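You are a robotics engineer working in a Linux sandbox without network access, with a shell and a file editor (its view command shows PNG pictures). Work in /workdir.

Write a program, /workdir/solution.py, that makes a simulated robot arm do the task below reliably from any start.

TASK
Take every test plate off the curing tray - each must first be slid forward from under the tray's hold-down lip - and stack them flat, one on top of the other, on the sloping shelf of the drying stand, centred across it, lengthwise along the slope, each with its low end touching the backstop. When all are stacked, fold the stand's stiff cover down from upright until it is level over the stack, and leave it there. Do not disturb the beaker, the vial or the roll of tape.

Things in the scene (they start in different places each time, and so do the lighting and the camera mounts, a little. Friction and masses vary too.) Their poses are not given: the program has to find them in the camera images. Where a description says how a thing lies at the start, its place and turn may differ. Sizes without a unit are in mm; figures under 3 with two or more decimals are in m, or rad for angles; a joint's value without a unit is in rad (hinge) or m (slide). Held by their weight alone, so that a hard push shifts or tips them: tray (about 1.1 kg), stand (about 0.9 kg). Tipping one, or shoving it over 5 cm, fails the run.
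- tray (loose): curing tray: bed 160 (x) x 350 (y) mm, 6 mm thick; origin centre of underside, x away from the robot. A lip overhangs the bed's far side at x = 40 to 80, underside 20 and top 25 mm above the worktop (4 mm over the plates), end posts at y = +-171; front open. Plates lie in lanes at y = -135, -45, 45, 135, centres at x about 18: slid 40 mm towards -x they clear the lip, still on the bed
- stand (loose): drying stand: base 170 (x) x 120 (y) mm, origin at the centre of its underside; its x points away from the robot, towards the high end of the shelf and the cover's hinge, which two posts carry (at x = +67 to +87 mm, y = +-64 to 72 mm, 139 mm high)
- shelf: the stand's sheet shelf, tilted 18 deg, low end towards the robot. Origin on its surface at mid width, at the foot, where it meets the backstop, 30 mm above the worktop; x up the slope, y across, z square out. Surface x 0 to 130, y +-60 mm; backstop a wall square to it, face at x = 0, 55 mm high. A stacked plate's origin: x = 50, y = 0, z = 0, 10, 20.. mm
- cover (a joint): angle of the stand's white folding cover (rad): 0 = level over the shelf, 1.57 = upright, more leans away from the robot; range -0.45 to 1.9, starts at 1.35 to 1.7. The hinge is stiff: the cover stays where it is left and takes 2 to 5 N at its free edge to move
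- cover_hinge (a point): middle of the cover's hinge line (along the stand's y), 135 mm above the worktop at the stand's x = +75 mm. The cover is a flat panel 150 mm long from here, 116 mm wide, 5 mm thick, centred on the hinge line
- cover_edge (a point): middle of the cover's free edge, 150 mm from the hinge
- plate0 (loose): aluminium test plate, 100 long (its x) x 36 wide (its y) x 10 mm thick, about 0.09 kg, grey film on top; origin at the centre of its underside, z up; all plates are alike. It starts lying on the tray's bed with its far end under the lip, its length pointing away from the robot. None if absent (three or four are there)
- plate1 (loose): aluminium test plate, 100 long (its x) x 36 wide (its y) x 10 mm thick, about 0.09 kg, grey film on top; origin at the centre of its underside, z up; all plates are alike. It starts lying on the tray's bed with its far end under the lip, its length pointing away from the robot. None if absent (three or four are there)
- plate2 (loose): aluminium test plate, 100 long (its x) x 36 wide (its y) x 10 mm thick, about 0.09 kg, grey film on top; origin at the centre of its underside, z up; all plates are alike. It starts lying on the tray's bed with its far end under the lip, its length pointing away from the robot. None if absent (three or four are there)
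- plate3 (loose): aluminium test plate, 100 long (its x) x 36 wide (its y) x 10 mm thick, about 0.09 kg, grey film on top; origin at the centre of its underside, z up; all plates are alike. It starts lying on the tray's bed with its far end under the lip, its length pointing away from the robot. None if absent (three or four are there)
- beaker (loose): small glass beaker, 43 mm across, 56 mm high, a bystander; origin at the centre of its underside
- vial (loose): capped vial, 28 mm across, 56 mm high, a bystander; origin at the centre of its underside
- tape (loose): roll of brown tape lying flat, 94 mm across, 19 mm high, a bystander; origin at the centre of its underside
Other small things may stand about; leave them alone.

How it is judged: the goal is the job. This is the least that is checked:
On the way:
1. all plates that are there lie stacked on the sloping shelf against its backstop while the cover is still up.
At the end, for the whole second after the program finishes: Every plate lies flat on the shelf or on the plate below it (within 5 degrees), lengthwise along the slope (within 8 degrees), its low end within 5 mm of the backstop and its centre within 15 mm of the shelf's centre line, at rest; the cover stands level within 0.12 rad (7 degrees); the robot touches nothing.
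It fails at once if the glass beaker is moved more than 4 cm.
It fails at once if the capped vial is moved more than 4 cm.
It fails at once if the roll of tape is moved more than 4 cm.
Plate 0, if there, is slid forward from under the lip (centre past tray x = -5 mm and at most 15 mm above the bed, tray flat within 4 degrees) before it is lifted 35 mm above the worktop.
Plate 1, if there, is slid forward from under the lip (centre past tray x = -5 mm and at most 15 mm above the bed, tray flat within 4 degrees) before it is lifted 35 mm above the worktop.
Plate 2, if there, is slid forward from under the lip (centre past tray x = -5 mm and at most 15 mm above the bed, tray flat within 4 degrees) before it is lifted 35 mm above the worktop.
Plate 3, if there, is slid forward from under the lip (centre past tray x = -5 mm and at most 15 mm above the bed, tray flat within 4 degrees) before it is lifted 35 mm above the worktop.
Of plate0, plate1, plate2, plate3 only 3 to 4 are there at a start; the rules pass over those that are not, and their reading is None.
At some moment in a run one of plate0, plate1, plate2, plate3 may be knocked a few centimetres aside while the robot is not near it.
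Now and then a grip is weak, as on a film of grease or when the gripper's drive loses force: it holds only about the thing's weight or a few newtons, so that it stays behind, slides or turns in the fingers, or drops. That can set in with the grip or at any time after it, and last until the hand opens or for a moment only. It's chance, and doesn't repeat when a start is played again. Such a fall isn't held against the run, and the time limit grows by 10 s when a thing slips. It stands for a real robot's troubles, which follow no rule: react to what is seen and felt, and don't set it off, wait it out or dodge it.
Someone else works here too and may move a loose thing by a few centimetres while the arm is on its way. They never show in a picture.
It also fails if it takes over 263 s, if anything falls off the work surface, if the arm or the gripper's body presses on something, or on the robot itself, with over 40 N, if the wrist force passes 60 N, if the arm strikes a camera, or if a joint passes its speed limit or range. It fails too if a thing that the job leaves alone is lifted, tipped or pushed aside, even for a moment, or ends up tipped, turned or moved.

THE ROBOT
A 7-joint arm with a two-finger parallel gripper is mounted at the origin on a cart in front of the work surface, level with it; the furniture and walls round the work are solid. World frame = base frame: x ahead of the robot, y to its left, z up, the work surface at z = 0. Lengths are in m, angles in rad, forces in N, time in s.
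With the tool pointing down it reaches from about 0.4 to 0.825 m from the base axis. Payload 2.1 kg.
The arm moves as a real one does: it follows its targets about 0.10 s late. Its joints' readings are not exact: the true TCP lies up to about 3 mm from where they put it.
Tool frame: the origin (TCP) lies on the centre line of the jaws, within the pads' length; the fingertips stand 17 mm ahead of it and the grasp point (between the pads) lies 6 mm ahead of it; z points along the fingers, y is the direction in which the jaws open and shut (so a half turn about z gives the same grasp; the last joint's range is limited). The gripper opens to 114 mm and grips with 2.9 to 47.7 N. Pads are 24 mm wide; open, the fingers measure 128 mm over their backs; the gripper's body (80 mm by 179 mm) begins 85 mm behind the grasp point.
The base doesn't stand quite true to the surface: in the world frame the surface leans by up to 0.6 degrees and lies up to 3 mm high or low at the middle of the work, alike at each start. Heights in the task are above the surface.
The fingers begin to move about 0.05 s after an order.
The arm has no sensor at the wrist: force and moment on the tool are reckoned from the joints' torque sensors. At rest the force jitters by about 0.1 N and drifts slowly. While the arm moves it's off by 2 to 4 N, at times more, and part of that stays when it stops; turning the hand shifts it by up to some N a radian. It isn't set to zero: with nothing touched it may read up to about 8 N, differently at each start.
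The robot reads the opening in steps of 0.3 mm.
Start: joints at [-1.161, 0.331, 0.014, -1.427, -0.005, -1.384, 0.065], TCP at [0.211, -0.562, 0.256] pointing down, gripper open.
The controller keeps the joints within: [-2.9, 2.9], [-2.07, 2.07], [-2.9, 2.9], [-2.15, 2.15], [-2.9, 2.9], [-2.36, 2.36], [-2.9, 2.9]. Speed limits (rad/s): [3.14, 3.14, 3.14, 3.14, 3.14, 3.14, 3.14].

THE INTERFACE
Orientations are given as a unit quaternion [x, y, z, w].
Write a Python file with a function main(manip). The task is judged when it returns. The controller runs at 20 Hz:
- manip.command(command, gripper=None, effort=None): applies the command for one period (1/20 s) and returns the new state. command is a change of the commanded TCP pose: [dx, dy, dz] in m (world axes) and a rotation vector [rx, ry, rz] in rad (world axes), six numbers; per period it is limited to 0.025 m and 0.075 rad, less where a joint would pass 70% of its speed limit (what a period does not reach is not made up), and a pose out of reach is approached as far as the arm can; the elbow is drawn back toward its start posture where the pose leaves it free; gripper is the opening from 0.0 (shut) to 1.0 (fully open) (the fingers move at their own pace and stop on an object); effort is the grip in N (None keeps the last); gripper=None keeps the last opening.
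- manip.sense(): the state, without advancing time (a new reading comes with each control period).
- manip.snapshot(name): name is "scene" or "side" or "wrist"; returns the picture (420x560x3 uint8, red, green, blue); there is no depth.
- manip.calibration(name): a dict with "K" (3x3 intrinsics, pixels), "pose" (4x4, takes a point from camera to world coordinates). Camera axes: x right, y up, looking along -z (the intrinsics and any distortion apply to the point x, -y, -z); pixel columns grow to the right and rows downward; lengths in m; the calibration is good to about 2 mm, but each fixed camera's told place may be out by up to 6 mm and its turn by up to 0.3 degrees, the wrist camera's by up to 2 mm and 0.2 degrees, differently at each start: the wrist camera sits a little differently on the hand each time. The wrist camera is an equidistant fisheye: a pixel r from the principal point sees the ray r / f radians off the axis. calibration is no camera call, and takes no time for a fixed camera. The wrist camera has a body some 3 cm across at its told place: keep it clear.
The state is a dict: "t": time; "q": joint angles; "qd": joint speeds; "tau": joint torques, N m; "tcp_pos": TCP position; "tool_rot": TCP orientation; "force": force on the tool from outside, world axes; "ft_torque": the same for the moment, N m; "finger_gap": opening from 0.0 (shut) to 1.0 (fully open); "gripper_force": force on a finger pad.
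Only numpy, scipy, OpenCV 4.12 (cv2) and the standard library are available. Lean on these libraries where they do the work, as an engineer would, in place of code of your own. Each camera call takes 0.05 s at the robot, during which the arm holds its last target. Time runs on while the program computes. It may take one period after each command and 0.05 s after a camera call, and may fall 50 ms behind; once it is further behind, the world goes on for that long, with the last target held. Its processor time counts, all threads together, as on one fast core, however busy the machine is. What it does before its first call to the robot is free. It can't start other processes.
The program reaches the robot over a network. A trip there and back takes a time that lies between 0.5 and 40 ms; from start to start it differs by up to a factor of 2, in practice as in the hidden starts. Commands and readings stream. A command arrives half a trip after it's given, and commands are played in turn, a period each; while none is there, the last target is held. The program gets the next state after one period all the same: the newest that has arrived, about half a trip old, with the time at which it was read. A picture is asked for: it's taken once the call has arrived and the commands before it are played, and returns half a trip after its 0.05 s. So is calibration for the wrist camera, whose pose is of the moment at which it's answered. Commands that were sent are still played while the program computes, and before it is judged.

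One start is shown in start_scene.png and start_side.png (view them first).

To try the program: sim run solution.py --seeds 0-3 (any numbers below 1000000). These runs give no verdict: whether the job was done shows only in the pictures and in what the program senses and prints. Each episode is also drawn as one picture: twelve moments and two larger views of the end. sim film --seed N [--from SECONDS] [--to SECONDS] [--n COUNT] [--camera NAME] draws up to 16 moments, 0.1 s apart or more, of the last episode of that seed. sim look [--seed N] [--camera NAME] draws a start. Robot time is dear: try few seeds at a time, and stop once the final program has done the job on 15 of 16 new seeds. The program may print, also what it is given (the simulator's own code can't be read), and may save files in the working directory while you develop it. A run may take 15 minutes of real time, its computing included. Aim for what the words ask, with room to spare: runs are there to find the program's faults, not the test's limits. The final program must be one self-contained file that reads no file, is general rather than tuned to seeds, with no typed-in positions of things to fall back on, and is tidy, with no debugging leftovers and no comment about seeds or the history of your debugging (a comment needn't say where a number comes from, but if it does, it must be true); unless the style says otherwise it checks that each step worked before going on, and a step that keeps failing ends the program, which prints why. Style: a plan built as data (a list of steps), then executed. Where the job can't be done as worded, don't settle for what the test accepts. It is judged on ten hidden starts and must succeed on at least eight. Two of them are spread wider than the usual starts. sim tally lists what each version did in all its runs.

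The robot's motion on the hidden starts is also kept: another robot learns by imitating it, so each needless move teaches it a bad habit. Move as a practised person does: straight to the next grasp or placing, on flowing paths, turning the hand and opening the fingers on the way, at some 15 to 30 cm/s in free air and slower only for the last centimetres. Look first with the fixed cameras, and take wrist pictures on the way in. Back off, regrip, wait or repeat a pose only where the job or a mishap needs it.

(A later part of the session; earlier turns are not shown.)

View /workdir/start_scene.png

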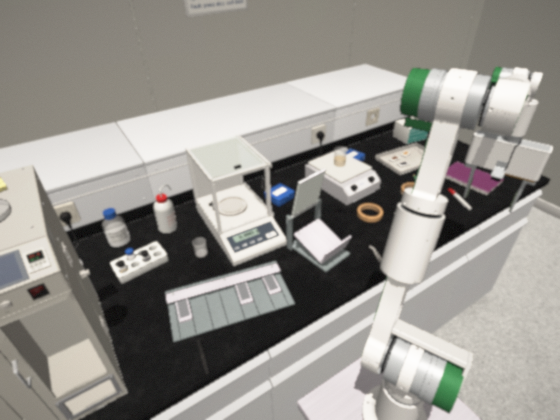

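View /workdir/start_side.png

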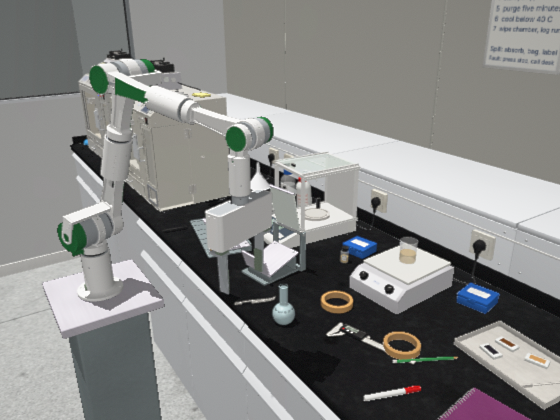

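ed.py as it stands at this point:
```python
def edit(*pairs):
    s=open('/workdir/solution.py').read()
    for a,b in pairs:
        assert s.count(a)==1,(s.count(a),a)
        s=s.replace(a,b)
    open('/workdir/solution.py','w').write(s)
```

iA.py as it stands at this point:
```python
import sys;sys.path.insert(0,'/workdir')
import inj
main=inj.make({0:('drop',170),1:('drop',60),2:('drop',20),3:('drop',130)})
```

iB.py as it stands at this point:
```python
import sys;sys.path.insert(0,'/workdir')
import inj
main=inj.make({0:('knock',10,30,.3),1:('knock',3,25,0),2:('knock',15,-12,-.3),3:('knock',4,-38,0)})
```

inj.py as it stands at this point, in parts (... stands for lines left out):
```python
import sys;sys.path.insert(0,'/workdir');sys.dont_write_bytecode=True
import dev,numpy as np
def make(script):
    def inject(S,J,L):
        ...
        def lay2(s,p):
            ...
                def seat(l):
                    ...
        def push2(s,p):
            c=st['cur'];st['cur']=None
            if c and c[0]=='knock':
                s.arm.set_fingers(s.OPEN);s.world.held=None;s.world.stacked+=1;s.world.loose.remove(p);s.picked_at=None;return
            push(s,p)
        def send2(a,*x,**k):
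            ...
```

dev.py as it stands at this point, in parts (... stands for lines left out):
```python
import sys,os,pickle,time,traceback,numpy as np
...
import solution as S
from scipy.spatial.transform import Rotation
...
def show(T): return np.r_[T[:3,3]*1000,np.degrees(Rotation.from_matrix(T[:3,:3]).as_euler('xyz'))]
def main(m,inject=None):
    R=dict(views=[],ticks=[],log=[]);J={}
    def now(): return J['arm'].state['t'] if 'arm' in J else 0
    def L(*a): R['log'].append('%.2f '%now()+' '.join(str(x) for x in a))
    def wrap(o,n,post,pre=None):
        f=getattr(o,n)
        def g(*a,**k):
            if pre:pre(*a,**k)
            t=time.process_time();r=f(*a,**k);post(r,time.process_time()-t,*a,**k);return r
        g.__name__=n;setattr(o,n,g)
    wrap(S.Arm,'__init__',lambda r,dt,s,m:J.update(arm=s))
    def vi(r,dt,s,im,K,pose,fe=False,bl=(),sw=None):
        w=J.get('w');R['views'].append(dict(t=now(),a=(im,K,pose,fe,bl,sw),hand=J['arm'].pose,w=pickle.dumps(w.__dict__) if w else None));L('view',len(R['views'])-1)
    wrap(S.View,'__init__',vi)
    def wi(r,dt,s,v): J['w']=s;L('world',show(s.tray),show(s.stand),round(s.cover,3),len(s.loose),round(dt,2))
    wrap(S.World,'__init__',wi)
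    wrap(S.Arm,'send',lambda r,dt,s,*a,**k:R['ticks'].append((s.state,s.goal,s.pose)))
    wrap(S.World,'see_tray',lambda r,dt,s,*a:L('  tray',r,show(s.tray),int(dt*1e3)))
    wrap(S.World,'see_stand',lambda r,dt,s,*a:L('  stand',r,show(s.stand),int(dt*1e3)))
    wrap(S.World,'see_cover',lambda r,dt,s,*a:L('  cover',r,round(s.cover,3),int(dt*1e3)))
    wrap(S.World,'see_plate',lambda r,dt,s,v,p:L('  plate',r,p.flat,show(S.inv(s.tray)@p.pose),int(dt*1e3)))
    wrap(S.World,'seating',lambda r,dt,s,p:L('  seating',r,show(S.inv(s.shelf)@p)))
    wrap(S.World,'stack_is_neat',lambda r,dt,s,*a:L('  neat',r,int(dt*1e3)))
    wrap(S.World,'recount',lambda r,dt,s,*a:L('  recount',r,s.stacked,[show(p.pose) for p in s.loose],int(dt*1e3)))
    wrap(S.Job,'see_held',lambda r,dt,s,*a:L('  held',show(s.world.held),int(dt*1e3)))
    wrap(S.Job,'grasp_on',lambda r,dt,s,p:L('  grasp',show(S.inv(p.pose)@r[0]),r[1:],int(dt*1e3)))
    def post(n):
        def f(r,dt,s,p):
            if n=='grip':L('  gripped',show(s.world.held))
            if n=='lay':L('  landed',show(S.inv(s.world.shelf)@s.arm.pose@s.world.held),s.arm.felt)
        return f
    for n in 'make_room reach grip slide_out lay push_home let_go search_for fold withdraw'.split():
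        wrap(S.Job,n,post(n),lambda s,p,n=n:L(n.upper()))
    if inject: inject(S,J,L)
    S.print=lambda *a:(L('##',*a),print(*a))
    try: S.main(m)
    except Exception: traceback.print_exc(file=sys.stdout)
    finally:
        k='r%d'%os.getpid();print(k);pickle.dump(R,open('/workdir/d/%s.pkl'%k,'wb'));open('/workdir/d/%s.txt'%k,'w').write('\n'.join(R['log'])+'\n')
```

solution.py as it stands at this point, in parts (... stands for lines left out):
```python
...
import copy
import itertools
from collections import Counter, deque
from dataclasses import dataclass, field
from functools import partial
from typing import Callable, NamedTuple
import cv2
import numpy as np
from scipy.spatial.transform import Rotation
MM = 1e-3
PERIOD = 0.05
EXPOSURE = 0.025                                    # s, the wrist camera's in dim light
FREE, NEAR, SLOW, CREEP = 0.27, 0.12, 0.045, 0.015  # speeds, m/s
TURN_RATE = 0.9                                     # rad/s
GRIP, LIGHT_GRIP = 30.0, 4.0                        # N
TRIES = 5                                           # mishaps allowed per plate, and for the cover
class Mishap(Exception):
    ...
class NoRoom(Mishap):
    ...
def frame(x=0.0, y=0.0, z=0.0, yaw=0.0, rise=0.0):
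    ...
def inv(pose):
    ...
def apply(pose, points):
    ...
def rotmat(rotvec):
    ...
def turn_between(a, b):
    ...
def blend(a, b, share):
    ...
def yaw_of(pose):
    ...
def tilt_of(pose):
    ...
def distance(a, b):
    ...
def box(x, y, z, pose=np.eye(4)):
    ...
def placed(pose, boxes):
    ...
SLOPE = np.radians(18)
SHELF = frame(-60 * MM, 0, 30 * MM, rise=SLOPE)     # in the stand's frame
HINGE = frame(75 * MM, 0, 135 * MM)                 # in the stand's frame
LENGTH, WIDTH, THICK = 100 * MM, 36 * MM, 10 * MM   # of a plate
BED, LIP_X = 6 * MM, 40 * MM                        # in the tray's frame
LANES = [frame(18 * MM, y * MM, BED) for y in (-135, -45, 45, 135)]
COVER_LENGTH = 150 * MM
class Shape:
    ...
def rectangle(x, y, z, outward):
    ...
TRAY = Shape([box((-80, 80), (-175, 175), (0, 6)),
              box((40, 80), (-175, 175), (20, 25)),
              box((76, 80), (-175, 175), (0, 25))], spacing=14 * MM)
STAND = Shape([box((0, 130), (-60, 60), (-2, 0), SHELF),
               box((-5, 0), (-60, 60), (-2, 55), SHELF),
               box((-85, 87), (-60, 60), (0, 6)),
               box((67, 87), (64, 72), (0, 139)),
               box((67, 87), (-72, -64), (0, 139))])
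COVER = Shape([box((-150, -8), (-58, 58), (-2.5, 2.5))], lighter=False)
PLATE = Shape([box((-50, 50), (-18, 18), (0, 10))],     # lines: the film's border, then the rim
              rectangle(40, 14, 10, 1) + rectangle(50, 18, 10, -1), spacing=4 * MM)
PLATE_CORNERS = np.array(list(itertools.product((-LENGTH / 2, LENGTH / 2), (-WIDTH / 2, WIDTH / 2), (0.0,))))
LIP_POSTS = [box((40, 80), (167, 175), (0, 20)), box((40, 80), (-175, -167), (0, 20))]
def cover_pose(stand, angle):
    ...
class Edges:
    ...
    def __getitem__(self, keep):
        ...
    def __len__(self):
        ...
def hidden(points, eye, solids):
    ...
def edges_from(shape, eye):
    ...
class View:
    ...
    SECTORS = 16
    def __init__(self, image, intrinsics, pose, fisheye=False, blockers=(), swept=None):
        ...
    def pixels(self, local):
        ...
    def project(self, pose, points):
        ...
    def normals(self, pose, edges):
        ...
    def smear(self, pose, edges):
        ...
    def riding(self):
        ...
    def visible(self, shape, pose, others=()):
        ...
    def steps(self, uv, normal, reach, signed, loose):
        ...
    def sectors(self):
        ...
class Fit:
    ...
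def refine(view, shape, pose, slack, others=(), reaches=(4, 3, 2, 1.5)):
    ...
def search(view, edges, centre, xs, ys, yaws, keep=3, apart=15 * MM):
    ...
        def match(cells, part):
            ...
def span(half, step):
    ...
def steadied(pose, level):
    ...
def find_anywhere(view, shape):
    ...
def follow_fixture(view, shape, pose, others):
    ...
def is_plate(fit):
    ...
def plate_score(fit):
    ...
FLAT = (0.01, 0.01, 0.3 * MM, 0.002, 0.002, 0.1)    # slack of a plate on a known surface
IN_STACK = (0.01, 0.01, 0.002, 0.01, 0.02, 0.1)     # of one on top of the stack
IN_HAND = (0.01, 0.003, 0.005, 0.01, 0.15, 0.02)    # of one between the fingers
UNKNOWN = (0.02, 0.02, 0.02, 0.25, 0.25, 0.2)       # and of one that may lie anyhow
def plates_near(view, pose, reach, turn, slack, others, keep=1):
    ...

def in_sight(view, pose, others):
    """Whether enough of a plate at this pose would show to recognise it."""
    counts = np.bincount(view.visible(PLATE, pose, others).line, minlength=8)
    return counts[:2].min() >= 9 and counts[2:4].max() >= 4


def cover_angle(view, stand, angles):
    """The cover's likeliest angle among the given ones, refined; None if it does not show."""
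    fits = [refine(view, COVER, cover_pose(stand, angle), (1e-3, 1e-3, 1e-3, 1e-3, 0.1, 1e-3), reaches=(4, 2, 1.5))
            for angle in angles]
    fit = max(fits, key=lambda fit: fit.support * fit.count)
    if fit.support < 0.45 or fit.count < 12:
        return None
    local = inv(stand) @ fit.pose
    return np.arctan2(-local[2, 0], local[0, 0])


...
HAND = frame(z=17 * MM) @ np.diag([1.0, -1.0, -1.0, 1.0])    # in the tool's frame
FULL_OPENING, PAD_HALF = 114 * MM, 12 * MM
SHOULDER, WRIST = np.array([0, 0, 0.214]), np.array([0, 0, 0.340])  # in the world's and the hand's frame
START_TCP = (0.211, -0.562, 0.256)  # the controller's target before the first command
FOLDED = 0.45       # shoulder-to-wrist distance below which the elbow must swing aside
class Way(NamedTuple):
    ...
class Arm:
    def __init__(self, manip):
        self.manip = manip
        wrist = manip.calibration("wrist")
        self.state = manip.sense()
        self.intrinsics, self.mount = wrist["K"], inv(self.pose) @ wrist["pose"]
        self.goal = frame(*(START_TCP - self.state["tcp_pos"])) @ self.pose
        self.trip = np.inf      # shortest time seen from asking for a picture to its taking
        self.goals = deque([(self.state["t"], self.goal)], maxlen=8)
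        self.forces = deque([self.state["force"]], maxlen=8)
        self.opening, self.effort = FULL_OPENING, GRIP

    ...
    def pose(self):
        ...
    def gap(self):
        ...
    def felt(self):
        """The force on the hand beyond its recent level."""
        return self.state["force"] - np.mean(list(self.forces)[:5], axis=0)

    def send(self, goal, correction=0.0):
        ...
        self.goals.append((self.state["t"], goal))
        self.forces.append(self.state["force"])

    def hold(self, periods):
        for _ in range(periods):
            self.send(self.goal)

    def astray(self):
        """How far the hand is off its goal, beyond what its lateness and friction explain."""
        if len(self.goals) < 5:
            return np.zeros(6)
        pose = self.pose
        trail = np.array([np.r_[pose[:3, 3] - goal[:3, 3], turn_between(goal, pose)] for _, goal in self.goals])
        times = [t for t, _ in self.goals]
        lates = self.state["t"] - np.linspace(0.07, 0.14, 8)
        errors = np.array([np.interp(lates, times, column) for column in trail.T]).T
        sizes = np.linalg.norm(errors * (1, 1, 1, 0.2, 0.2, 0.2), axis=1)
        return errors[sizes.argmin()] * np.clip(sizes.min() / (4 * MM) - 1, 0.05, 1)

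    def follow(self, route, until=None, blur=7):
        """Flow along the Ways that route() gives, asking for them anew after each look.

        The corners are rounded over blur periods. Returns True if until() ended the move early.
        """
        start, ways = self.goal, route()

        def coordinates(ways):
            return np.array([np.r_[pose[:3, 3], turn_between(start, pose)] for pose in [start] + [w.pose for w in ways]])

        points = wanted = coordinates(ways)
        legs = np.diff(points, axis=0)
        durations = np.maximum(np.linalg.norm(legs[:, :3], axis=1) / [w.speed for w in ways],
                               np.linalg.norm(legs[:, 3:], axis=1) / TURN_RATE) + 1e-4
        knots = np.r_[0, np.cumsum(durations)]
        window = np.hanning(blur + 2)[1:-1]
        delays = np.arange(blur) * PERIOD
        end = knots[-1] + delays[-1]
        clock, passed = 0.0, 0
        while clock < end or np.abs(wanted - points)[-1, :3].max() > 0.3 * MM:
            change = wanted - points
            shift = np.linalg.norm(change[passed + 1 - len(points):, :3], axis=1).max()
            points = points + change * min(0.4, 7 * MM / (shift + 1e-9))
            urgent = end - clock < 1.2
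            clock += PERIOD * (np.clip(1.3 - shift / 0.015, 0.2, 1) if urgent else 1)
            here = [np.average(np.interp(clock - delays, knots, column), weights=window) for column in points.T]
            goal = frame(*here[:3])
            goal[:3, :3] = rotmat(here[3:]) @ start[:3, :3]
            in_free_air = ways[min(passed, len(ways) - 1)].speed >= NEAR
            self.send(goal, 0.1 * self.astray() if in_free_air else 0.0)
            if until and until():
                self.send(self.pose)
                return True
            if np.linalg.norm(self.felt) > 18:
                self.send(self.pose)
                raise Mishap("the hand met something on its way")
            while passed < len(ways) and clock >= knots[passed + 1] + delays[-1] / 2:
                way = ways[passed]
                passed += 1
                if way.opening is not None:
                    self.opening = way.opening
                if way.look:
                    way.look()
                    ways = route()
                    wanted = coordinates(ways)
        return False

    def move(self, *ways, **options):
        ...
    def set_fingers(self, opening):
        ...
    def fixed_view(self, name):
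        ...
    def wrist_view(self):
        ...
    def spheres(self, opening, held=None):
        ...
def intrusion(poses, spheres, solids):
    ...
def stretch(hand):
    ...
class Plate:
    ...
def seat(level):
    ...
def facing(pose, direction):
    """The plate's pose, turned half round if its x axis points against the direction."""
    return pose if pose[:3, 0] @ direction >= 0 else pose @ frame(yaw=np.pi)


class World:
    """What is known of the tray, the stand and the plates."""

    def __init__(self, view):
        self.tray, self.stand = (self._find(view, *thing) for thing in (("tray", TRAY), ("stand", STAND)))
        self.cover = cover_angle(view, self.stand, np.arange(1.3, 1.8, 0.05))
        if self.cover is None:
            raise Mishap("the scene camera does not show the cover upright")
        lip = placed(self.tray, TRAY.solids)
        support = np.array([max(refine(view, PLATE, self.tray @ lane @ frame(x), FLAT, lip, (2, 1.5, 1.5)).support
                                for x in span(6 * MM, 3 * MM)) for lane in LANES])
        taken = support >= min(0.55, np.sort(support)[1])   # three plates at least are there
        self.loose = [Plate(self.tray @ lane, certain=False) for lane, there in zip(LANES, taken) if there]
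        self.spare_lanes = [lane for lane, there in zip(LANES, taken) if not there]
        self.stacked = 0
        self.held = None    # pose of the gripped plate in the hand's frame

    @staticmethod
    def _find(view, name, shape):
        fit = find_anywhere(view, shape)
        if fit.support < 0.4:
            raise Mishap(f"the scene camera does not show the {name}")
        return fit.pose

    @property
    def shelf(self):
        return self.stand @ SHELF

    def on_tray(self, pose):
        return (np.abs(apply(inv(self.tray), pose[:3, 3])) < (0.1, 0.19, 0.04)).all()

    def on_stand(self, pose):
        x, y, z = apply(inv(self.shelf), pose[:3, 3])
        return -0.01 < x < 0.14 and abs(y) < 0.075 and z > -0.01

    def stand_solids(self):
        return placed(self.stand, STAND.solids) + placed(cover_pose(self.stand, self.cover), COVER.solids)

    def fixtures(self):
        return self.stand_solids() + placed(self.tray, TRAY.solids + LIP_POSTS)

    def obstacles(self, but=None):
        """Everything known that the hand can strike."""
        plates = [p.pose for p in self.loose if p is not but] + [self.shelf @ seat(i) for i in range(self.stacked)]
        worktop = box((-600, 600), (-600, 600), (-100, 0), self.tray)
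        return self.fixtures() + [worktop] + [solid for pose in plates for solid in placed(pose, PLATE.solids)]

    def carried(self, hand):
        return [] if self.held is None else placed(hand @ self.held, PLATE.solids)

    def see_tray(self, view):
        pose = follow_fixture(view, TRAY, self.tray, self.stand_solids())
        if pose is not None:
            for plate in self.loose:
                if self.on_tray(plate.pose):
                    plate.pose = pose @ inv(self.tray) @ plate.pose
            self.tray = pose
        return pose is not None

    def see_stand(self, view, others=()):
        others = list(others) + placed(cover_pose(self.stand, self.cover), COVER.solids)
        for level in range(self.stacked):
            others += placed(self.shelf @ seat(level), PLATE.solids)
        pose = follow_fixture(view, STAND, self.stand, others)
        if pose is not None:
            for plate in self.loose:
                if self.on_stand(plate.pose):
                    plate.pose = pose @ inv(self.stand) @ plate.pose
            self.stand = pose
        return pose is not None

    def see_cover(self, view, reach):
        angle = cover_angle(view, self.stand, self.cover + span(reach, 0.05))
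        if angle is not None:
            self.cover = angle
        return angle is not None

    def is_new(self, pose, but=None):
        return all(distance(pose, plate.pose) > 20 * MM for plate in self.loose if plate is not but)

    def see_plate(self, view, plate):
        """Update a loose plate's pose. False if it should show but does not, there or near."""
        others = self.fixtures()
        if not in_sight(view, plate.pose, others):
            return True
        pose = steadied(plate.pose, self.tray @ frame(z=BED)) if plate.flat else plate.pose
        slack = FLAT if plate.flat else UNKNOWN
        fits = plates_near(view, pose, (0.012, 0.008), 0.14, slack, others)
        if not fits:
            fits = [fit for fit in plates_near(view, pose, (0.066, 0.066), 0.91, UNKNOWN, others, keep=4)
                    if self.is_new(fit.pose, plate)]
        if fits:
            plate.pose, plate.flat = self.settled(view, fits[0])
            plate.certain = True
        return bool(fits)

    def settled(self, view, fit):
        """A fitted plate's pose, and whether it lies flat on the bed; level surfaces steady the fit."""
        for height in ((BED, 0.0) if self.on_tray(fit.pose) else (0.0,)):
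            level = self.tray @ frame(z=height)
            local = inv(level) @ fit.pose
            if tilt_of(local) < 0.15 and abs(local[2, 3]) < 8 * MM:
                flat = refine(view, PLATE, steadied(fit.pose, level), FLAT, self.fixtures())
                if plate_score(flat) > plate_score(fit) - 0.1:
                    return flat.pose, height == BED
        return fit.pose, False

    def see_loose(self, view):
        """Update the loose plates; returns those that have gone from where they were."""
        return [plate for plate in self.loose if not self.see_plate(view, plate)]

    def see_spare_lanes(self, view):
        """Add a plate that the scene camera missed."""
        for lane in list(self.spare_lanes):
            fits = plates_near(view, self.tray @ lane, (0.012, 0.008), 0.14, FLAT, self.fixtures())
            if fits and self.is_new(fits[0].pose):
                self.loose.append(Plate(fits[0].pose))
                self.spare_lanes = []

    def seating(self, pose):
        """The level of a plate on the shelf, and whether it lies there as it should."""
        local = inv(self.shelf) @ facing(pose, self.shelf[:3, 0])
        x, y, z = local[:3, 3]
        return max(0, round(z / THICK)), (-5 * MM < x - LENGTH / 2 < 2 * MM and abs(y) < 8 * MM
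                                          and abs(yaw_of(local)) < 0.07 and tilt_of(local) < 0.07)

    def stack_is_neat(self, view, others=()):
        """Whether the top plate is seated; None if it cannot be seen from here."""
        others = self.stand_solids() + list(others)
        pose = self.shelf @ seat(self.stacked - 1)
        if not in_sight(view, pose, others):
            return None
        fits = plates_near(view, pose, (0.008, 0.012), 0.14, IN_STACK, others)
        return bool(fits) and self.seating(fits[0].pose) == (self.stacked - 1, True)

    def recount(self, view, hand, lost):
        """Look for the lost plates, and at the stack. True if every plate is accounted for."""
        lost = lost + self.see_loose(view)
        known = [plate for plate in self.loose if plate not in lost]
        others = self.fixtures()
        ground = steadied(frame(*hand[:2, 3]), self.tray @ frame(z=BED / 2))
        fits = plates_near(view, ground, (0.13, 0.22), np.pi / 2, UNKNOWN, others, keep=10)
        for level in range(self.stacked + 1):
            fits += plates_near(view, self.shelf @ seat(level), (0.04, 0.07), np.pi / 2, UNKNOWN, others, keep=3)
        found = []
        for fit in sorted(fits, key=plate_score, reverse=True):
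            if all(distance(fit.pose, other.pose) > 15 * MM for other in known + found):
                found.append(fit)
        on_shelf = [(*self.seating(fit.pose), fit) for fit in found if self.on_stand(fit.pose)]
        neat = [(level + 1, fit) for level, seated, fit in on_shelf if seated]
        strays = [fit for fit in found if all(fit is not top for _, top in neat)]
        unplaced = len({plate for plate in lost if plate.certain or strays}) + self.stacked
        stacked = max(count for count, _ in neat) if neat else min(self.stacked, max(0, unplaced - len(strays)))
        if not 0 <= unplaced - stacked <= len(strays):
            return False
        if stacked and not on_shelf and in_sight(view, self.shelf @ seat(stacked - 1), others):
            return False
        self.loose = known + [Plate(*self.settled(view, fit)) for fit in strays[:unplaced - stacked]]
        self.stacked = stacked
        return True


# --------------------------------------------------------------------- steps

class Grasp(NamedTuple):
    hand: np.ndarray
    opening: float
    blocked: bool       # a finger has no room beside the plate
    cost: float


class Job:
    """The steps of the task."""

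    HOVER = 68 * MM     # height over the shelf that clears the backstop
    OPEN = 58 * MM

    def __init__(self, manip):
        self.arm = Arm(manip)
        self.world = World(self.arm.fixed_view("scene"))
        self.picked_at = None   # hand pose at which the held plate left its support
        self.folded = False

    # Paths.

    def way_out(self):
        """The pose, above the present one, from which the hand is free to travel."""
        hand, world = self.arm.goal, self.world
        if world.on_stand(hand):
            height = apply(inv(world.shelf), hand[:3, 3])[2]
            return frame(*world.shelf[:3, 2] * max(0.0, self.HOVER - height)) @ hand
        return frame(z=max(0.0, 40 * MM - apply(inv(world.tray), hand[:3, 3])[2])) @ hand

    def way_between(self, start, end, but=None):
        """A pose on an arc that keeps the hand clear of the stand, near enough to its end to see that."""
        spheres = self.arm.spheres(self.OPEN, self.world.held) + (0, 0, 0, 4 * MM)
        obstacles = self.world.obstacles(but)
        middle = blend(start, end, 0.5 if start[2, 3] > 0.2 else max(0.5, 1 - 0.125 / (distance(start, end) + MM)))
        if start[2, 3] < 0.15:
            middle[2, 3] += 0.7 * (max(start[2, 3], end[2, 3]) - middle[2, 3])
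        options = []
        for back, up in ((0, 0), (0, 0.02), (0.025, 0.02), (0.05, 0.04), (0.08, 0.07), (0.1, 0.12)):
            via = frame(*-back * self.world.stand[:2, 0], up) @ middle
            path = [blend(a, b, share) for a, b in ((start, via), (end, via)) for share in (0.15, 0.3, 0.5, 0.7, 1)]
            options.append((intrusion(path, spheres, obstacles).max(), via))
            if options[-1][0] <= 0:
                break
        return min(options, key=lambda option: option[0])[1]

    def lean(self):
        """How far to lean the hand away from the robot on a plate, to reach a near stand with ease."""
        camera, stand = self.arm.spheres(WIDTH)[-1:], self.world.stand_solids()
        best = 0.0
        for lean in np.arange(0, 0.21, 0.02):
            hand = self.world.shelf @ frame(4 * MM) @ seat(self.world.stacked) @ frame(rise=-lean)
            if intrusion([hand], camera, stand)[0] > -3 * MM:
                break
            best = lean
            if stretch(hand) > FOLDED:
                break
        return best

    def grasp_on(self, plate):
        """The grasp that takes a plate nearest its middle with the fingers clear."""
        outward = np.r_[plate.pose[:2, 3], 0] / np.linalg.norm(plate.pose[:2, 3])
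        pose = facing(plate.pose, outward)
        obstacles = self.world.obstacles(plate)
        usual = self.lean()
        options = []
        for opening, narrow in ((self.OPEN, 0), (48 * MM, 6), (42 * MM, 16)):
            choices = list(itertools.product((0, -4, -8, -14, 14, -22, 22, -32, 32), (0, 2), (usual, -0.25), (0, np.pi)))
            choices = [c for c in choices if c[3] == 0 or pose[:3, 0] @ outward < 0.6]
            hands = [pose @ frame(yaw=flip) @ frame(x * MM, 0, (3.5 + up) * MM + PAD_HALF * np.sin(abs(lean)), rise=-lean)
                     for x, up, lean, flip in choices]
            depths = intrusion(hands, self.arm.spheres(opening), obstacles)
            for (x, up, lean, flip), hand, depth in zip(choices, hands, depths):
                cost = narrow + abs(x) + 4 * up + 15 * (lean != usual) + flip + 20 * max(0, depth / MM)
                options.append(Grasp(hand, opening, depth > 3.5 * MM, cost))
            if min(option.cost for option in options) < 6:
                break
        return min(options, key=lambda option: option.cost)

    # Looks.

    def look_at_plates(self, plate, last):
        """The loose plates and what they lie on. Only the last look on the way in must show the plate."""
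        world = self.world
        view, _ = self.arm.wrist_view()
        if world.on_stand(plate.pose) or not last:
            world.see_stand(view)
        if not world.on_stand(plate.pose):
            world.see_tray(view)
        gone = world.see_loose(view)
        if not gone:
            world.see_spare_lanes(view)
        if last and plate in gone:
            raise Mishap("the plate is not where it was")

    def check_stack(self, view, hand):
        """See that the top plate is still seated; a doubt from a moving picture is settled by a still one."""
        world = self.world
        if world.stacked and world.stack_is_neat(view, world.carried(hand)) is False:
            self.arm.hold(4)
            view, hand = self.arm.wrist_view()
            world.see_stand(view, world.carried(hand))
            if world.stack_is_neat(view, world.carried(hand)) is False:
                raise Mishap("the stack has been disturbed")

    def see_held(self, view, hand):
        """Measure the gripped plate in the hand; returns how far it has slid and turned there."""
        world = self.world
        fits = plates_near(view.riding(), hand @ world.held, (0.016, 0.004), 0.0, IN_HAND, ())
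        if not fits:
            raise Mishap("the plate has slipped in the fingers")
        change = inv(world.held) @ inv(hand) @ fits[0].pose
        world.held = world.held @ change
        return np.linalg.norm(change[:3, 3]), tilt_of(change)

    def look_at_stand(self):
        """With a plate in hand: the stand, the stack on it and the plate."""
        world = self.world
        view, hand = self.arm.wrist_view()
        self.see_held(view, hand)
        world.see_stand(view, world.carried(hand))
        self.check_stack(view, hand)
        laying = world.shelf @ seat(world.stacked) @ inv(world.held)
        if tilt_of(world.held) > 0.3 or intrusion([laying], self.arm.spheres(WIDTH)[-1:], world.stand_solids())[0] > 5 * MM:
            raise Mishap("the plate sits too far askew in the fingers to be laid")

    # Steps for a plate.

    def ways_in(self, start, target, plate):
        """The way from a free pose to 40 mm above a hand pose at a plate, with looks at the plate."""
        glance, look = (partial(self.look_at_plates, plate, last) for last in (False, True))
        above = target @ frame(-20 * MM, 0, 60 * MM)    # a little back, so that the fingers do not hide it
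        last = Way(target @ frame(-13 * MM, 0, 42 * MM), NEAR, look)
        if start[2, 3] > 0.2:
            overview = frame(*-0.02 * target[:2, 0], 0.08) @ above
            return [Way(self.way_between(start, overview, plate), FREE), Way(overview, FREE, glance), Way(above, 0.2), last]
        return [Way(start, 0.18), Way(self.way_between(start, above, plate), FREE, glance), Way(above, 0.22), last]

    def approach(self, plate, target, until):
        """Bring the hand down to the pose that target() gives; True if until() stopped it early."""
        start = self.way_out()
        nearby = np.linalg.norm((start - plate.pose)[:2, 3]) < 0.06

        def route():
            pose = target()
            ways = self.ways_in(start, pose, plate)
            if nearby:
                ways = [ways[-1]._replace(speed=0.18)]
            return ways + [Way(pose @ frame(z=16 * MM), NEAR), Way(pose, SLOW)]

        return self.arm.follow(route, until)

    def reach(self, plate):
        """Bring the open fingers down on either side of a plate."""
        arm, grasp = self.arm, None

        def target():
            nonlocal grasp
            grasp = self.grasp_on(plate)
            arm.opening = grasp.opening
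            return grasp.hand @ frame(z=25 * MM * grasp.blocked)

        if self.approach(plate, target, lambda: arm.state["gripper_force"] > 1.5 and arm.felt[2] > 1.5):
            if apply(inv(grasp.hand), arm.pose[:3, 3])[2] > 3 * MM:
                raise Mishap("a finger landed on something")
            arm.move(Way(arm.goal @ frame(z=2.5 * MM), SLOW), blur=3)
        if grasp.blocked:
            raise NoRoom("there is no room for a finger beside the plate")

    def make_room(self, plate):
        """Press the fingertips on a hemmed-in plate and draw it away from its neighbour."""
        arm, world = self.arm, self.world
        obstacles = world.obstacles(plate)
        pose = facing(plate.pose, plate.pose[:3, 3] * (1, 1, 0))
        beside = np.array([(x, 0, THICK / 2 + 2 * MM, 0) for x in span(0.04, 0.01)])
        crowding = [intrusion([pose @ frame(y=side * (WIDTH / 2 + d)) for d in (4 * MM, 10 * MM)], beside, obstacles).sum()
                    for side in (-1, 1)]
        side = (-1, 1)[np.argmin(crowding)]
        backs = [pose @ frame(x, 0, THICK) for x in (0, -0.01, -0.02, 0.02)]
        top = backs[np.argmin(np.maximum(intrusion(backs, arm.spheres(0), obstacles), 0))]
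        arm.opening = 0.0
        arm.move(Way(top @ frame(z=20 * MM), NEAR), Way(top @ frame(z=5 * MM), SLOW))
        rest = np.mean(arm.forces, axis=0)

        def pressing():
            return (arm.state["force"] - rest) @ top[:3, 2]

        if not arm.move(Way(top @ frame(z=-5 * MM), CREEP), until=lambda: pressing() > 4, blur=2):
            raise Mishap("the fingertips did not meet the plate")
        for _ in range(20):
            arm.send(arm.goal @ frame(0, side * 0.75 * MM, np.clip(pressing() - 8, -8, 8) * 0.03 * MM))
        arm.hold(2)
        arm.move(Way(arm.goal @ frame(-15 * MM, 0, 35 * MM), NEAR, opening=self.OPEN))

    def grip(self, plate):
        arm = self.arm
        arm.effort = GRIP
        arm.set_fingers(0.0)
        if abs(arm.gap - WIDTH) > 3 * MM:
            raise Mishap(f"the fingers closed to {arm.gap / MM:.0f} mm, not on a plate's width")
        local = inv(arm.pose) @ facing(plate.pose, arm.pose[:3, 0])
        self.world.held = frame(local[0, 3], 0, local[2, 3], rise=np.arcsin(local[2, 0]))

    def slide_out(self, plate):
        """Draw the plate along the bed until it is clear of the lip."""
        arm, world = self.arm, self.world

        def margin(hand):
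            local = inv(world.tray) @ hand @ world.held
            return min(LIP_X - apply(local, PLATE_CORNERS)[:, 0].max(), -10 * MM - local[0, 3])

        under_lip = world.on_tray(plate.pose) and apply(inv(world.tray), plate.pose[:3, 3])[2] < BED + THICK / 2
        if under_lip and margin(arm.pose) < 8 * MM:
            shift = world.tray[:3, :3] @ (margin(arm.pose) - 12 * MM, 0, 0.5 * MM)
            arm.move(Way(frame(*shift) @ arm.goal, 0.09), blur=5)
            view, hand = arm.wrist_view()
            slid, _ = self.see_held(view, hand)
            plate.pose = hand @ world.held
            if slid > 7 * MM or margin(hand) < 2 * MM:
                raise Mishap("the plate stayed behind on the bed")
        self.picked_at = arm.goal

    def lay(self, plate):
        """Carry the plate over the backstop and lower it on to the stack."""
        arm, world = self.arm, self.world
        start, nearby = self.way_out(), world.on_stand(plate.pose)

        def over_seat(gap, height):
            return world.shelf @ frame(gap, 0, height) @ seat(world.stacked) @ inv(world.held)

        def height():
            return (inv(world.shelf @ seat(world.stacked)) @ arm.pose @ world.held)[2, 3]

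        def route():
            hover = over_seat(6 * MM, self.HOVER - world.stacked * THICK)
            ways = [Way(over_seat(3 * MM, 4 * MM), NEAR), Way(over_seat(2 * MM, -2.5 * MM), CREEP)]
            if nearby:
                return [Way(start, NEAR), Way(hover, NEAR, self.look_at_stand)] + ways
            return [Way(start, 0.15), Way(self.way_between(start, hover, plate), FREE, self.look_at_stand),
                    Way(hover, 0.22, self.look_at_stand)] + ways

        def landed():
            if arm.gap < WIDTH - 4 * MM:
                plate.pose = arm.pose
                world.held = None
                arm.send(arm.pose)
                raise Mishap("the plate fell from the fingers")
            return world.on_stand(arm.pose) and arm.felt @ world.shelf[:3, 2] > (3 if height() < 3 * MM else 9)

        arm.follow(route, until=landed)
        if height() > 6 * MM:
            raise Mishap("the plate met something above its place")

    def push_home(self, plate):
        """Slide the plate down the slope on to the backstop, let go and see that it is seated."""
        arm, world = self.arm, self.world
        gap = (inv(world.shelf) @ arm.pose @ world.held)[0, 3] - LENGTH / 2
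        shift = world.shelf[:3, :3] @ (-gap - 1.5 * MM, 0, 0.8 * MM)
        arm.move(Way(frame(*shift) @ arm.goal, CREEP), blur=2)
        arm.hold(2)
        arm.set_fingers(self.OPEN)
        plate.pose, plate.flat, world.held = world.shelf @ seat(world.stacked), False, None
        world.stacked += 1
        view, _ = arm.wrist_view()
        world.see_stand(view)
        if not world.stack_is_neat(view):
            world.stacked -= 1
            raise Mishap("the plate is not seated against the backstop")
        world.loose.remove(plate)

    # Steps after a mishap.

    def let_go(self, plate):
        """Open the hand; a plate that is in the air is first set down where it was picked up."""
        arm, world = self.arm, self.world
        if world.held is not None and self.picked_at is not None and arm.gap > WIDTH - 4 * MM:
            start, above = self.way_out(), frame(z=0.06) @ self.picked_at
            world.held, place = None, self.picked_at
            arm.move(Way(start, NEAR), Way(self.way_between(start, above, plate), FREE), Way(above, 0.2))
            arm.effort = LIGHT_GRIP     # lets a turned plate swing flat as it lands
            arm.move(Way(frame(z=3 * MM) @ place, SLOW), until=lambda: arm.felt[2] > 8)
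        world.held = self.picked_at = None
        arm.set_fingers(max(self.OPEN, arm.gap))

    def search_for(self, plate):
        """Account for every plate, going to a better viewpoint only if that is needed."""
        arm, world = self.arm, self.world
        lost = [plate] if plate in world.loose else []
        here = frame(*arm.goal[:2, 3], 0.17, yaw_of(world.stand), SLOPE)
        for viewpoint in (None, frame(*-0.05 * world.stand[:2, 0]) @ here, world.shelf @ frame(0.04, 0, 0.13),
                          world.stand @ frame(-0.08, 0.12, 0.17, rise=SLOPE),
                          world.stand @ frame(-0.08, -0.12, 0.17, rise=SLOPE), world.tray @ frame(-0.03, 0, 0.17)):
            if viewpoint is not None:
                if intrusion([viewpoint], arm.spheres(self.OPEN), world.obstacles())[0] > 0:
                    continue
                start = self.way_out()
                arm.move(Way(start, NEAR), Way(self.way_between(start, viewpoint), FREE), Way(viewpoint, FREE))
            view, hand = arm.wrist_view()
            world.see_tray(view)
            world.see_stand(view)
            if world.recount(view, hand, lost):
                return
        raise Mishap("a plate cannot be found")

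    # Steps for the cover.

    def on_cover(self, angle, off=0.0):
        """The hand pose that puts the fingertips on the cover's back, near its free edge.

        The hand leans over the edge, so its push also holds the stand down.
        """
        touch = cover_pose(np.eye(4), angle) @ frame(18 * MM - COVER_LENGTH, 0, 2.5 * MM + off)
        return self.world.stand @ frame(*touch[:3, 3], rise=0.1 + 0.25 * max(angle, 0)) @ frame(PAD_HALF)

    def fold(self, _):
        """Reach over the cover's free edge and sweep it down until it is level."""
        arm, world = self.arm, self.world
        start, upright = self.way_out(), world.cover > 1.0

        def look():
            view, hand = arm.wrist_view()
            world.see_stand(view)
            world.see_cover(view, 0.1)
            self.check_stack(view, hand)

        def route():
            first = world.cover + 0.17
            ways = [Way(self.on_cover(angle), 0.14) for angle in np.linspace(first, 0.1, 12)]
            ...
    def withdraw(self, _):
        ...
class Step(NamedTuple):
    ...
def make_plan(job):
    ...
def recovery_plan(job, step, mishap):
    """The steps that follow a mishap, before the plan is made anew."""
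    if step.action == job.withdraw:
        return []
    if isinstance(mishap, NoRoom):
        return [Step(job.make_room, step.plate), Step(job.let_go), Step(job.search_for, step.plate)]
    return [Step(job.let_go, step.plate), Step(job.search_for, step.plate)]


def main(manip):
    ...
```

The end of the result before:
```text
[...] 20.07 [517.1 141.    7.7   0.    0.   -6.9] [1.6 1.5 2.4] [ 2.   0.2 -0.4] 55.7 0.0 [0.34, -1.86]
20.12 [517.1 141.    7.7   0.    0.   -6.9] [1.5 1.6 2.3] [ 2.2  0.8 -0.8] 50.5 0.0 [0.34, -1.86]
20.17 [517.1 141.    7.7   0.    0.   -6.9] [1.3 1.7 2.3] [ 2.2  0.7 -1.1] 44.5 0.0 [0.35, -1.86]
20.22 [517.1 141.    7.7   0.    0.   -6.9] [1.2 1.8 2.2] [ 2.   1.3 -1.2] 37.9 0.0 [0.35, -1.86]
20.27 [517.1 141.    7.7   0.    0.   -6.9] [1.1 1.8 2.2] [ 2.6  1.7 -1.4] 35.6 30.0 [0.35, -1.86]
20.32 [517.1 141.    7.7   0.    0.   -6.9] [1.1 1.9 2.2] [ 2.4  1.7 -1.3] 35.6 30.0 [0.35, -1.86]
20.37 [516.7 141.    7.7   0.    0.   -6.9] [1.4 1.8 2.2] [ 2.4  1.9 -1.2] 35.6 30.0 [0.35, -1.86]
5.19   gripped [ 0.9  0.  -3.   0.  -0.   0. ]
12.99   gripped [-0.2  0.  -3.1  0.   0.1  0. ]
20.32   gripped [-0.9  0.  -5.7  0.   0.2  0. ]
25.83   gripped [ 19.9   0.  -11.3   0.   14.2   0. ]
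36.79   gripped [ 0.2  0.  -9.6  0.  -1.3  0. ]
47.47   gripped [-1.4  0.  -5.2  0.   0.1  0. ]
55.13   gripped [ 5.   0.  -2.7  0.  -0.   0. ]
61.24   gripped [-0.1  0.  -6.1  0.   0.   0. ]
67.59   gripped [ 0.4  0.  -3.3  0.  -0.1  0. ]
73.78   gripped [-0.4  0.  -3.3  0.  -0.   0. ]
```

```bash
cd /workdir; python3 - <<'E'
from ed import edit
def between(a,b,new):
    s=open('solution.py').read();assert s.count(a)==1,a
    i=s.index(a);j=s.index(b,i);open('solution.py','w').write(s[:i]+new+s[j:])

between("    def astray(self):","    def follow(self",'''    def halt(self):
        """Stop where the hand is, instead of where it was heading."""
        self.send(blend(self.goal, self.pose, min(1.0, 15 * MM / (distance(self.goal, self.pose) + 1e-9))))

    def rest(self):
        """Let the hand come to rest, and take that pose as the goal."""
        self.hold(6)
        self.goal = self.pose
        self.goals.clear()

    def trim(self, speed):
        """A correction for the hand being off its goal, beyond what its lateness explains."""
        if len(self.goals) < 5:
            return 0.0
        pose = self.pose
        trail = np.array([np.r_[pose[:3, 3] - goal[:3, 3], turn_between(goal, pose)] for _, goal in self.goals])
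        times = [t for t, _ in self.goals]
        lateness = np.linspace(0.09, 0.11, 3) if speed <= SLOW else np.linspace(0.07, 0.14, 8)
        errors = np.array([np.interp(self.state["t"] - lateness, times, column) for column in trail.T]).T
        sizes = np.linalg.norm(errors * (1, 1, 1, 0.2, 0.2, 0.2), axis=1)
        # At speed, small errors are passing ones and are left alone.
        gain = 0.12 if speed <= SLOW else 0.1 * np.clip(sizes.min() / (4 * MM) - 1, 0.05, 1)
        return gain * errors[sizes.argmin()]

    def bumped(self):
        load = np.linalg.norm(np.array(self.forces)[-2:] - np.median(self.forces, axis=0), axis=1)
        return load[-1] > 18 and load[-1] > load[0] + 1

''')
edit(
('deque([self.state["force"]], maxlen=8)','deque([self.state["force"]] * 8, maxlen=60)'),
("np.mean(list(self.forces)[:5], axis=0)","np.mean(list(self.forces)[-8:-3], axis=0)"),
("def follow(self, route, until=None, blur=7):","def follow(self, route, until=None, blur=7, touching=False):"),
('''            in_free_air = ways[min(passed, len(ways) - 1)].speed >= NEAR
            self.send(goal, 0.1 * self.astray() if in_free_air else 0.0)
            if until and until():
                self.send(self.pose)
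                return True
            if np.linalg.norm(self.felt) > 18:
                self.send(self.pose)
''','''            self.send(goal, 0.0 if touching else self.trim(ways[min(passed, len(ways) - 1)].speed))
            if until and until():
                self.halt()
                return True
            if self.bumped():
                self.halt()
'''),
("rest = np.mean(arm.forces, axis=0)","unloaded = np.mean(list(arm.forces)[-6:], axis=0)"),
('(arm.state["force"] - rest)','(arm.state["force"] - unloaded)'),
("CREEP), blur=2)\n        arm.hold(2)\n        arm.set_fingers","CREEP), blur=2, touching=True)\n        arm.hold(2)\n        arm.set_fingers"),
("0.09), blur=5)","0.09), blur=5, touching=True)"),
("        self.stacked = 0\n","        self.stacked = 0\n        self.missing = 0    # plates whose place is not known\n        self.stack_in_doubt = False\n"),
('''        fits = plates_near(view, pose, (0.012, 0.008), 0.14, slack, others)
        if not fits:
            fits = [fit for fit in plates_near(view, pose, (0.066, 0.066), 0.91, UNKNOWN, others, keep=4)
                    if self.is_new(fit.pose, plate)]
        if fits:
            plate.pose, plate.flat = self.settled(view, fits[0])
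            plate.certain = True
        return bool(fits)
''','''        taken = [other.pose for other in self.loose if other is not plate]
        if self.stacked and not self.on_stand(pose):
            taken.append(self.shelf @ seat(self.stacked - 1))
        for reach, turn, slack, keep in (((0.012, 0.008), 0.14, FLAT if plate.flat else UNKNOWN, 1),
                                         ((0.066, 0.066), 0.91, UNKNOWN, 4)):
            for fit in plates_near(view, pose, reach, turn, slack, others, keep):
                if not overlaps(view, fit.pose, taken):
                    plate.pose, plate.flat = self.settled(view, fit)
                    plate.certain = True
                    return True
        return False
'''),
("        slack = FLAT if plate.flat else UNKNOWN\n",""),
('''    def is_new(self, pose, but=None):
        return all(distance(pose, plate.pose) > 20 * MM for plate in self.loose if plate is not but)

''',''),
("if fits and self.is_new(fits[0].pose):","if fits and not overlaps(view, fits[0].pose, [plate.pose for plate in self.loose]):"),
('''def cover_angle(''','''def overlaps(view, pose, poses):
    """Whether a plate at the pose would lie on one of the others in the picture."""
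    middle = apply(pose, [(0, 0, THICK)])
    beyond = middle + 0.5 * (middle - view.eye)
    return hidden(beyond, view.eye, [box((-55, 55), (-16, 16), (8, 12), other) for other in poses])[0]


def cover_angle('''),
('''        return bool(fits) and self.seating(fits[0].pose) == (self.stacked - 1, True)
''','''        neat = bool(fits) and self.seating(fits[0].pose) == (self.stacked - 1, True)
        self.stack_in_doubt = not neat
        return neat
'''),
("        self.picked_at = None   # hand pose at which the held plate left its support\n","        self.carrying = False   # the gripped plate is free to be lifted\n"),
("        self.picked_at = arm.goal\n","        self.carrying = True\n"),
("TRIES = 5 ","TRIES = 6 "),
)
between("    def settled(self, view, fit):","    def see_loose",'''    def settled(self, view, fit):
        """A fitted plate's pose, laid flat on what is under it if that fits, and whether that is the bed."""
        on_bed = (np.abs(apply(inv(self.tray), fit.pose[:3, 3])) < (0.08, 0.175, 0.02)).all()
        if self.on_stand(fit.pose):
            level, near, slack = self.shelf @ seat(self.seating(fit.pose)[0]), 4 * MM, IN_STACK
        else:
            level, near, slack = self.tray @ frame(z=BED * on_bed), 8 * MM, FLAT
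        local = inv(level) @ fit.pose
        if tilt_of(local) < 0.15 and abs(local[2, 3]) < near:
            flat = refine(view, PLATE, steadied(fit.pose, level), slack, self.fixtures())
            if plate_score(flat) > plate_score(fit) - 0.15:
                return flat.pose, on_bed
        return fit.pose, False

''')
between("    def recount(self","# --------------------------------------------------------------------- steps",'''    def lose(self, plate):
        self.loose.remove(plate)
        self.missing += plate.certain

    def unknown_plates(self, view, hand):
        """Plates in the picture, about the hand and on the shelf, other than the known loose ones; clearest first."""
        others = self.fixtures()
        ground = steadied(frame(*hand[:2, 3]), self.tray @ frame(z=BED / 2))
        fits = plates_near(view, ground, (0.13, 0.22), np.pi / 2, UNKNOWN, others, keep=10)
        planes = [self.shelf @ seat(level) for level in range(self.stacked + 1)]
        planes.append(self.shelf @ frame(0.03, 0, 0.035, rise=-0.55))   # leaning on the backstop
        for plane in planes:
            fits += plates_near(view, plane, (0.04, 0.07), np.pi / 2, UNKNOWN, others, keep=3)
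        found = []
        for fit in sorted(fits, key=plate_score, reverse=True):
            if not overlaps(view, fit.pose, [plate.pose for plate in self.loose + found]):
                found.append(Plate(*self.settled(view, fit)))
        return found

    def recount(self, view, hand):
        """Look for missing plates, and at the stack. True if every plate is accounted for."""
        shelf_shows = in_sight(view, self.shelf @ seat(self.stacked), self.fixtures())
        gone = self.see_loose(view)
        for plate in list(self.loose):
            if plate in gone or (shelf_shows and self.on_stand(plate.pose)):
                self.lose(plate)
        if not (self.missing or self.stack_in_doubt):
            return True
        found = self.unknown_plates(view, hand)
        seated = [plate for plate in found if self.on_stand(plate.pose) and self.seating(plate.pose)[1]]
        strays = [plate for plate in found if plate not in seated]
        if seated:
            stacked = self.seating(seated[0].pose)[0] + 1
        elif shelf_shows:   # what is left of the stack is hidden under a stray plate
            heights = [apply(inv(self.shelf), plate.pose[:3, 3])[2] for plate in strays if self.on_stand(plate.pose)]
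            stacked = min(self.stacked, int((max(heights, default=0.0) + 7 * MM) / THICK))
        elif self.stack_in_doubt:
            return False
        else:
            stacked = self.stacked
        astray = self.missing + self.stacked - stacked
        if not 0 <= astray <= len(strays):
            return False
        self.loose += strays[:astray]
        self.stacked, self.missing = stacked, 0
        self.stack_in_doubt = bool(stacked and shelf_shows and not seated)
        return True


''')
between("    def look_at_stand(self):","    # Steps for a plate.",'''    def check_hold(self, plate):
        """See that the plate, held as it is, can be laid on the stack."""
        world = self.world
        laying = world.shelf @ seat(world.stacked) @ inv(world.held)
        fouls = intrusion([laying], self.arm.spheres(self.OPEN), world.stand_solids())[0] > 4 * MM
        if fouls or tilt_of(world.held) > 0.3:
            raise Mishap("the plate sits too awkwardly in the fingers to be laid")
        if any(world.on_stand(other.pose) for other in world.loose if other is not plate):
            raise Mishap("another plate lies in the way on the shelf")

    def look_at_stand(self, plate):
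        """With a plate in hand: the stand, the stack on it and the plate."""
        view, hand = self.arm.wrist_view()
        if self.see_held(view, hand) > 15 * MM:
            raise Mishap("the plate is slipping in the fingers")
        self.world.see_stand(view, self.world.carried(hand))
        self.check_stack(view, hand)
        self.check_hold(plate)

''')
between("    def ways_in(self","    def reach(self",'''    def ways_in(self, start, target, plate):
        """The way from a free pose down to a hand pose at a plate, with looks at the plate."""
        glance, look = (partial(self.look_at_plates, plate, last) for last in (False, True))
        # Coming in from a little nearer the robot keeps the fingers from hiding the plate.
        back, high = (0.0, 72 * MM) if self.world.on_stand(plate.pose) else (20 * MM, 60 * MM)
        above = target @ frame(-back, 0, high)
        down = [Way(target @ frame(-0.65 * back, 0, 42 * MM), NEAR, look),
                Way(target @ frame(z=16 * MM), NEAR), Way(target, SLOW)]
        if np.linalg.norm((start - plate.pose)[:2, 3]) < 0.06:
            return [Way(start, 0.18)] + down
        if start[2, 3] > 0.2:
            overview = frame(*-0.02 * target[:2, 0], 0.08) @ above
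            return [Way(self.way_between(start, overview, plate), FREE), Way(overview, FREE, glance), Way(above, 0.2)] + down
        return [Way(start, 0.18), Way(self.way_between(start, above, plate), FREE, glance), Way(above, 0.22)] + down

''')
between("    def reach(self","    def make_room",'''    def reach(self, plate):
        """Bring the open fingers down on either side of a plate."""
        arm, start, grasp = self.arm, self.way_out(), None
        nearby = np.linalg.norm((start - plate.pose)[:2, 3]) < 0.06

        def route():
            nonlocal grasp
            grasp = self.grasp_on(plate)
            arm.opening = grasp.opening
            return self.ways_in(start, grasp.hand @ frame(z=25 * MM * grasp.blocked), plate, nearby)

        def touched():
            return arm.state["gripper_force"] > 1.5 and arm.felt[2] > 1.5 and distance(arm.pose, grasp.hand) < 0.04

        if arm.follow(route, until=touched):
            if apply(inv(grasp.hand), arm.pose[:3, 3])[2] > 3 * MM:
                raise Mishap("a finger landed on something")
            arm.move(Way(arm.goal @ frame(z=2.5 * MM), SLOW), blur=3, touching=True)
        if grasp.blocked:
            raise NoRoom("there is no room for a finger beside the plate")

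''')
between("    def lay(self","    def push_home",'''    def lay(self, plate):
        """Carry the plate over the backstop and lower it on to the stack."""
        arm, world = self.arm, self.world
        self.check_hold(plate)
        start, look = self.way_out(), partial(self.look_at_stand, plate)
        from_shelf, unseen_stack, risen = world.on_stand(plate.pose), world.stack_in_doubt, False

        def over_seat(gap, height):
            return world.shelf @ frame(gap, 0, height) @ seat(world.stacked) @ inv(world.held)

        def height():
            return (inv(world.shelf @ seat(world.stacked)) @ arm.pose @ world.held)[2, 3]

        def route():
            hover = over_seat(6 * MM, self.HOVER - world.stacked * THICK)
            if not from_shelf:
                across = [Way(self.way_between(start, hover, plate), FREE, look)]
            elif unseen_stack:      # the plate hides the stack from straight above
                side = np.sign(apply(inv(world.stand), world.tray[:3, 3])[1])
                across = [Way(hover @ frame(y=0.12 * side), 0.2, look)]
            else:
                across = []
            return [Way(start, 0.15), *across, Way(hover, 0.22, look),
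                    Way(over_seat(3 * MM, 4 * MM), NEAR), Way(over_seat(2 * MM, -2.5 * MM), CREEP)]

        def landed():
            nonlocal risen
            if arm.gap < WIDTH - 4 * MM:
                raise Mishap("the plate fell from the fingers")
            if not world.on_stand(arm.pose):
                return False
            risen = risen or height() > 20 * MM
            return risen and arm.felt @ world.shelf[:3, 2] > (3 if height() < 3 * MM else 9)

        arm.follow(route, until=landed)
        if height() > 6 * MM:
            raise Mishap("the plate met something above its place")

''')
between("    def let_go(self","    # Steps for the cover.",'''    def let_go(self, plate):
        """Empty the hand; a plate that is being carried is set down on a free part of the tray."""
        arm, world = self.arm, self.world
        arm.rest()
        if self.carrying and arm.gap > WIDTH - 4 * MM:
            self.park(plate)
        if self.carrying and arm.gap <= WIDTH - 4 * MM:
            world.lose(plate)
        world.held, self.carrying = None, False
        arm.set_fingers(max(self.OPEN, arm.gap))

    def park(self, plate):
        arm, world = self.arm, self.world
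        others = [other.pose for other in world.loose if other is not plate]

        def drawback(spot):
            crowding = sum(max(0.0, 0.08 - distance(spot, other)) for other in others)
            cramp = max(0.0, FOLDED - stretch(spot @ inv(world.held)))
            return 50 * crowding + 5 * cramp + distance(spot, arm.pose)

        plate.pose = min((world.tray @ lane @ frame(-42 * MM) for lane in LANES), key=drawback)
        plate.flat = True
        start, place = self.way_out(), plate.pose @ inv(world.held)
        above = frame(z=0.06) @ place
        arm.move(Way(start, NEAR), Way(self.way_between(start, above, plate), FREE), Way(above, 0.2))
        arm.effort = LIGHT_GRIP     # lets a plate that has turned in the fingers swing flat as it lands
        arm.move(Way(place, SLOW), until=lambda: arm.felt[2] > 6)

    def search_for(self, _):
        """Account for every plate, going to a better viewpoint only if that is needed."""
        arm, world = self.arm, self.world
        heading = yaw_of(world.stand)
        here = frame(*arm.goal[:2, 3] - 0.05 * world.stand[:2, 0], 0.17, heading, SLOPE)
        shelf = world.shelf @ frame(0.04, 0, 0.13)
        sides = [world.stand @ frame(-0.08, y, 0.17, rise=SLOPE) for y in (0.12, -0.12)]
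        first = [shelf, here] if world.stack_in_doubt else [here, shelf]
        for viewpoint in [None] + first + sides + [world.tray @ frame(-0.03, y, 0.17) for y in (0.1, -0.1)]:
            if viewpoint is not None:
                if intrusion([viewpoint], arm.spheres(self.OPEN), world.obstacles())[0] > 0:
                    continue
                start = self.way_out()
                arm.move(Way(start, NEAR), Way(self.way_between(start, viewpoint), FREE), Way(viewpoint, FREE))
                arm.hold(2)
            view, hand = arm.wrist_view()
            world.see_tray(view)
            world.see_stand(view)
            if world.recount(view, hand):
                return
        raise Mishap("a plate cannot be found lying face up")

''')
edit(
("def ways_in(self, start, target, plate):","def ways_in(self, start, target, plate, nearby):"),
('''        if np.linalg.norm((start - plate.pose)[:2, 3]) < 0.06:
            return [Way(start''','''        if nearby:
            return [Way(start'''),
("returns how far it has slid and turned there.","returns how far it has slid there."),
("return np.linalg.norm(change[:3, 3]), tilt_of(change)","return np.linalg.norm(change[:3, 3])"),
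("slid, _ = self.see_held","slid = self.see_held"),
("        plate.pose, plate.flat, world.held = world.shelf @ seat(world.stacked), False, None\n        world.stacked += 1\n",
 "        world.held, self.carrying = None, False\n        world.loose.remove(plate)\n        world.stacked += 1\n"),
('''            world.stacked -= 1
            raise Mishap("the plate is not seated against the backstop")
        world.loose.remove(plate)
''','''            world.stacked, world.missing, world.stack_in_doubt = world.stacked - 1, world.missing + 1, True
            raise Mishap("the plate is not seated against the backstop")
'''),
("[Step(job.make_room, step.plate), Step(job.let_go), Step(job.search_for, step.plate)]","[Step(job.make_room, step.plate), Step(job.let_go), Step(job.search_for)]"),
("[Step(job.let_go, step.plate), Step(job.search_for, step.plate)]","[Step(job.let_go, step.plate), Step(job.search_for)]"),
)
E
sed -i 's/s.picked_at=None/s.carrying=False/' inj.py; sed -i "s/r,s.stacked,\[show/r,s.stacked,s.missing,s.stack_in_doubt,[show/" dev.py
cat > lg.sh <<'E'
awk -v a=$2 -v b=$3 '$1>a && $1<b' d/$1.txt | grep -v -E "tray True|plate True True|stand True|SLIDE|neat None" | sed 's/np\.//g; s/array//g; s/  */ /g' | cut -c1-230
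E
sim run iA.py --seeds 10 | grep -v drawn; sim run iB.py --seeds 9 | grep -v drawn
```

```text
seed 10: ran (55.0 s, 4.07 s of it while the program computed)
  peaks (forces smoothed over 0.04 s; joint_speed as a share of its limit): {'wrist_N': 24.13, 'joint_speed': 0.36}; upsets: ['plate1 knocked at 18.6 s']
  printed:
    INJECT 0 ('drop', 170)
    6.7 s, lay: the plate fell from the fingers.
    INJECT 1 ('drop', 60)
    19.5 s, lay: the plate has slipped in the fingers.
    INJECT 2 ('drop', 20)
    33.2 s, lay: the plate fell from the fingers.
    INJECT 3 ('drop', 130)
    41.2 s, lay: the plate fell from the fingers.
    Done: 4 plates stacked, cover at -0.03 rad.
    r2268
1 run
seed 9: ran (69.73 s, 5.75 s of it while the program computed)
  peaks (forces smoothed over 0.04 s; joint_speed as a share of its limit): {'wrist_N': 11.99, 'joint_speed': 0.5}; upsets: ['stand was moved 22 mm at 2.5 s', 'plate3 knocked at 37.9 s']
  printed:
    INJECT 0 ('knock', 10, 30, 0.3)
    INJECT 1 ('knock', 3, 25, 0)
    13.0 s, lay: the stack has been disturbed.
    INJECT 2 ('knock', 15, -12, -0.3)
    INJECT 3 ('knock', 4, -38, 0)
    41.2 s, lay: the plate fell from the fingers.
    46.3 s, lay: the stack has been disturbed.
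    Done: 4 plates stacked, cover at 0.01 rad.
    r2290
1 run
```

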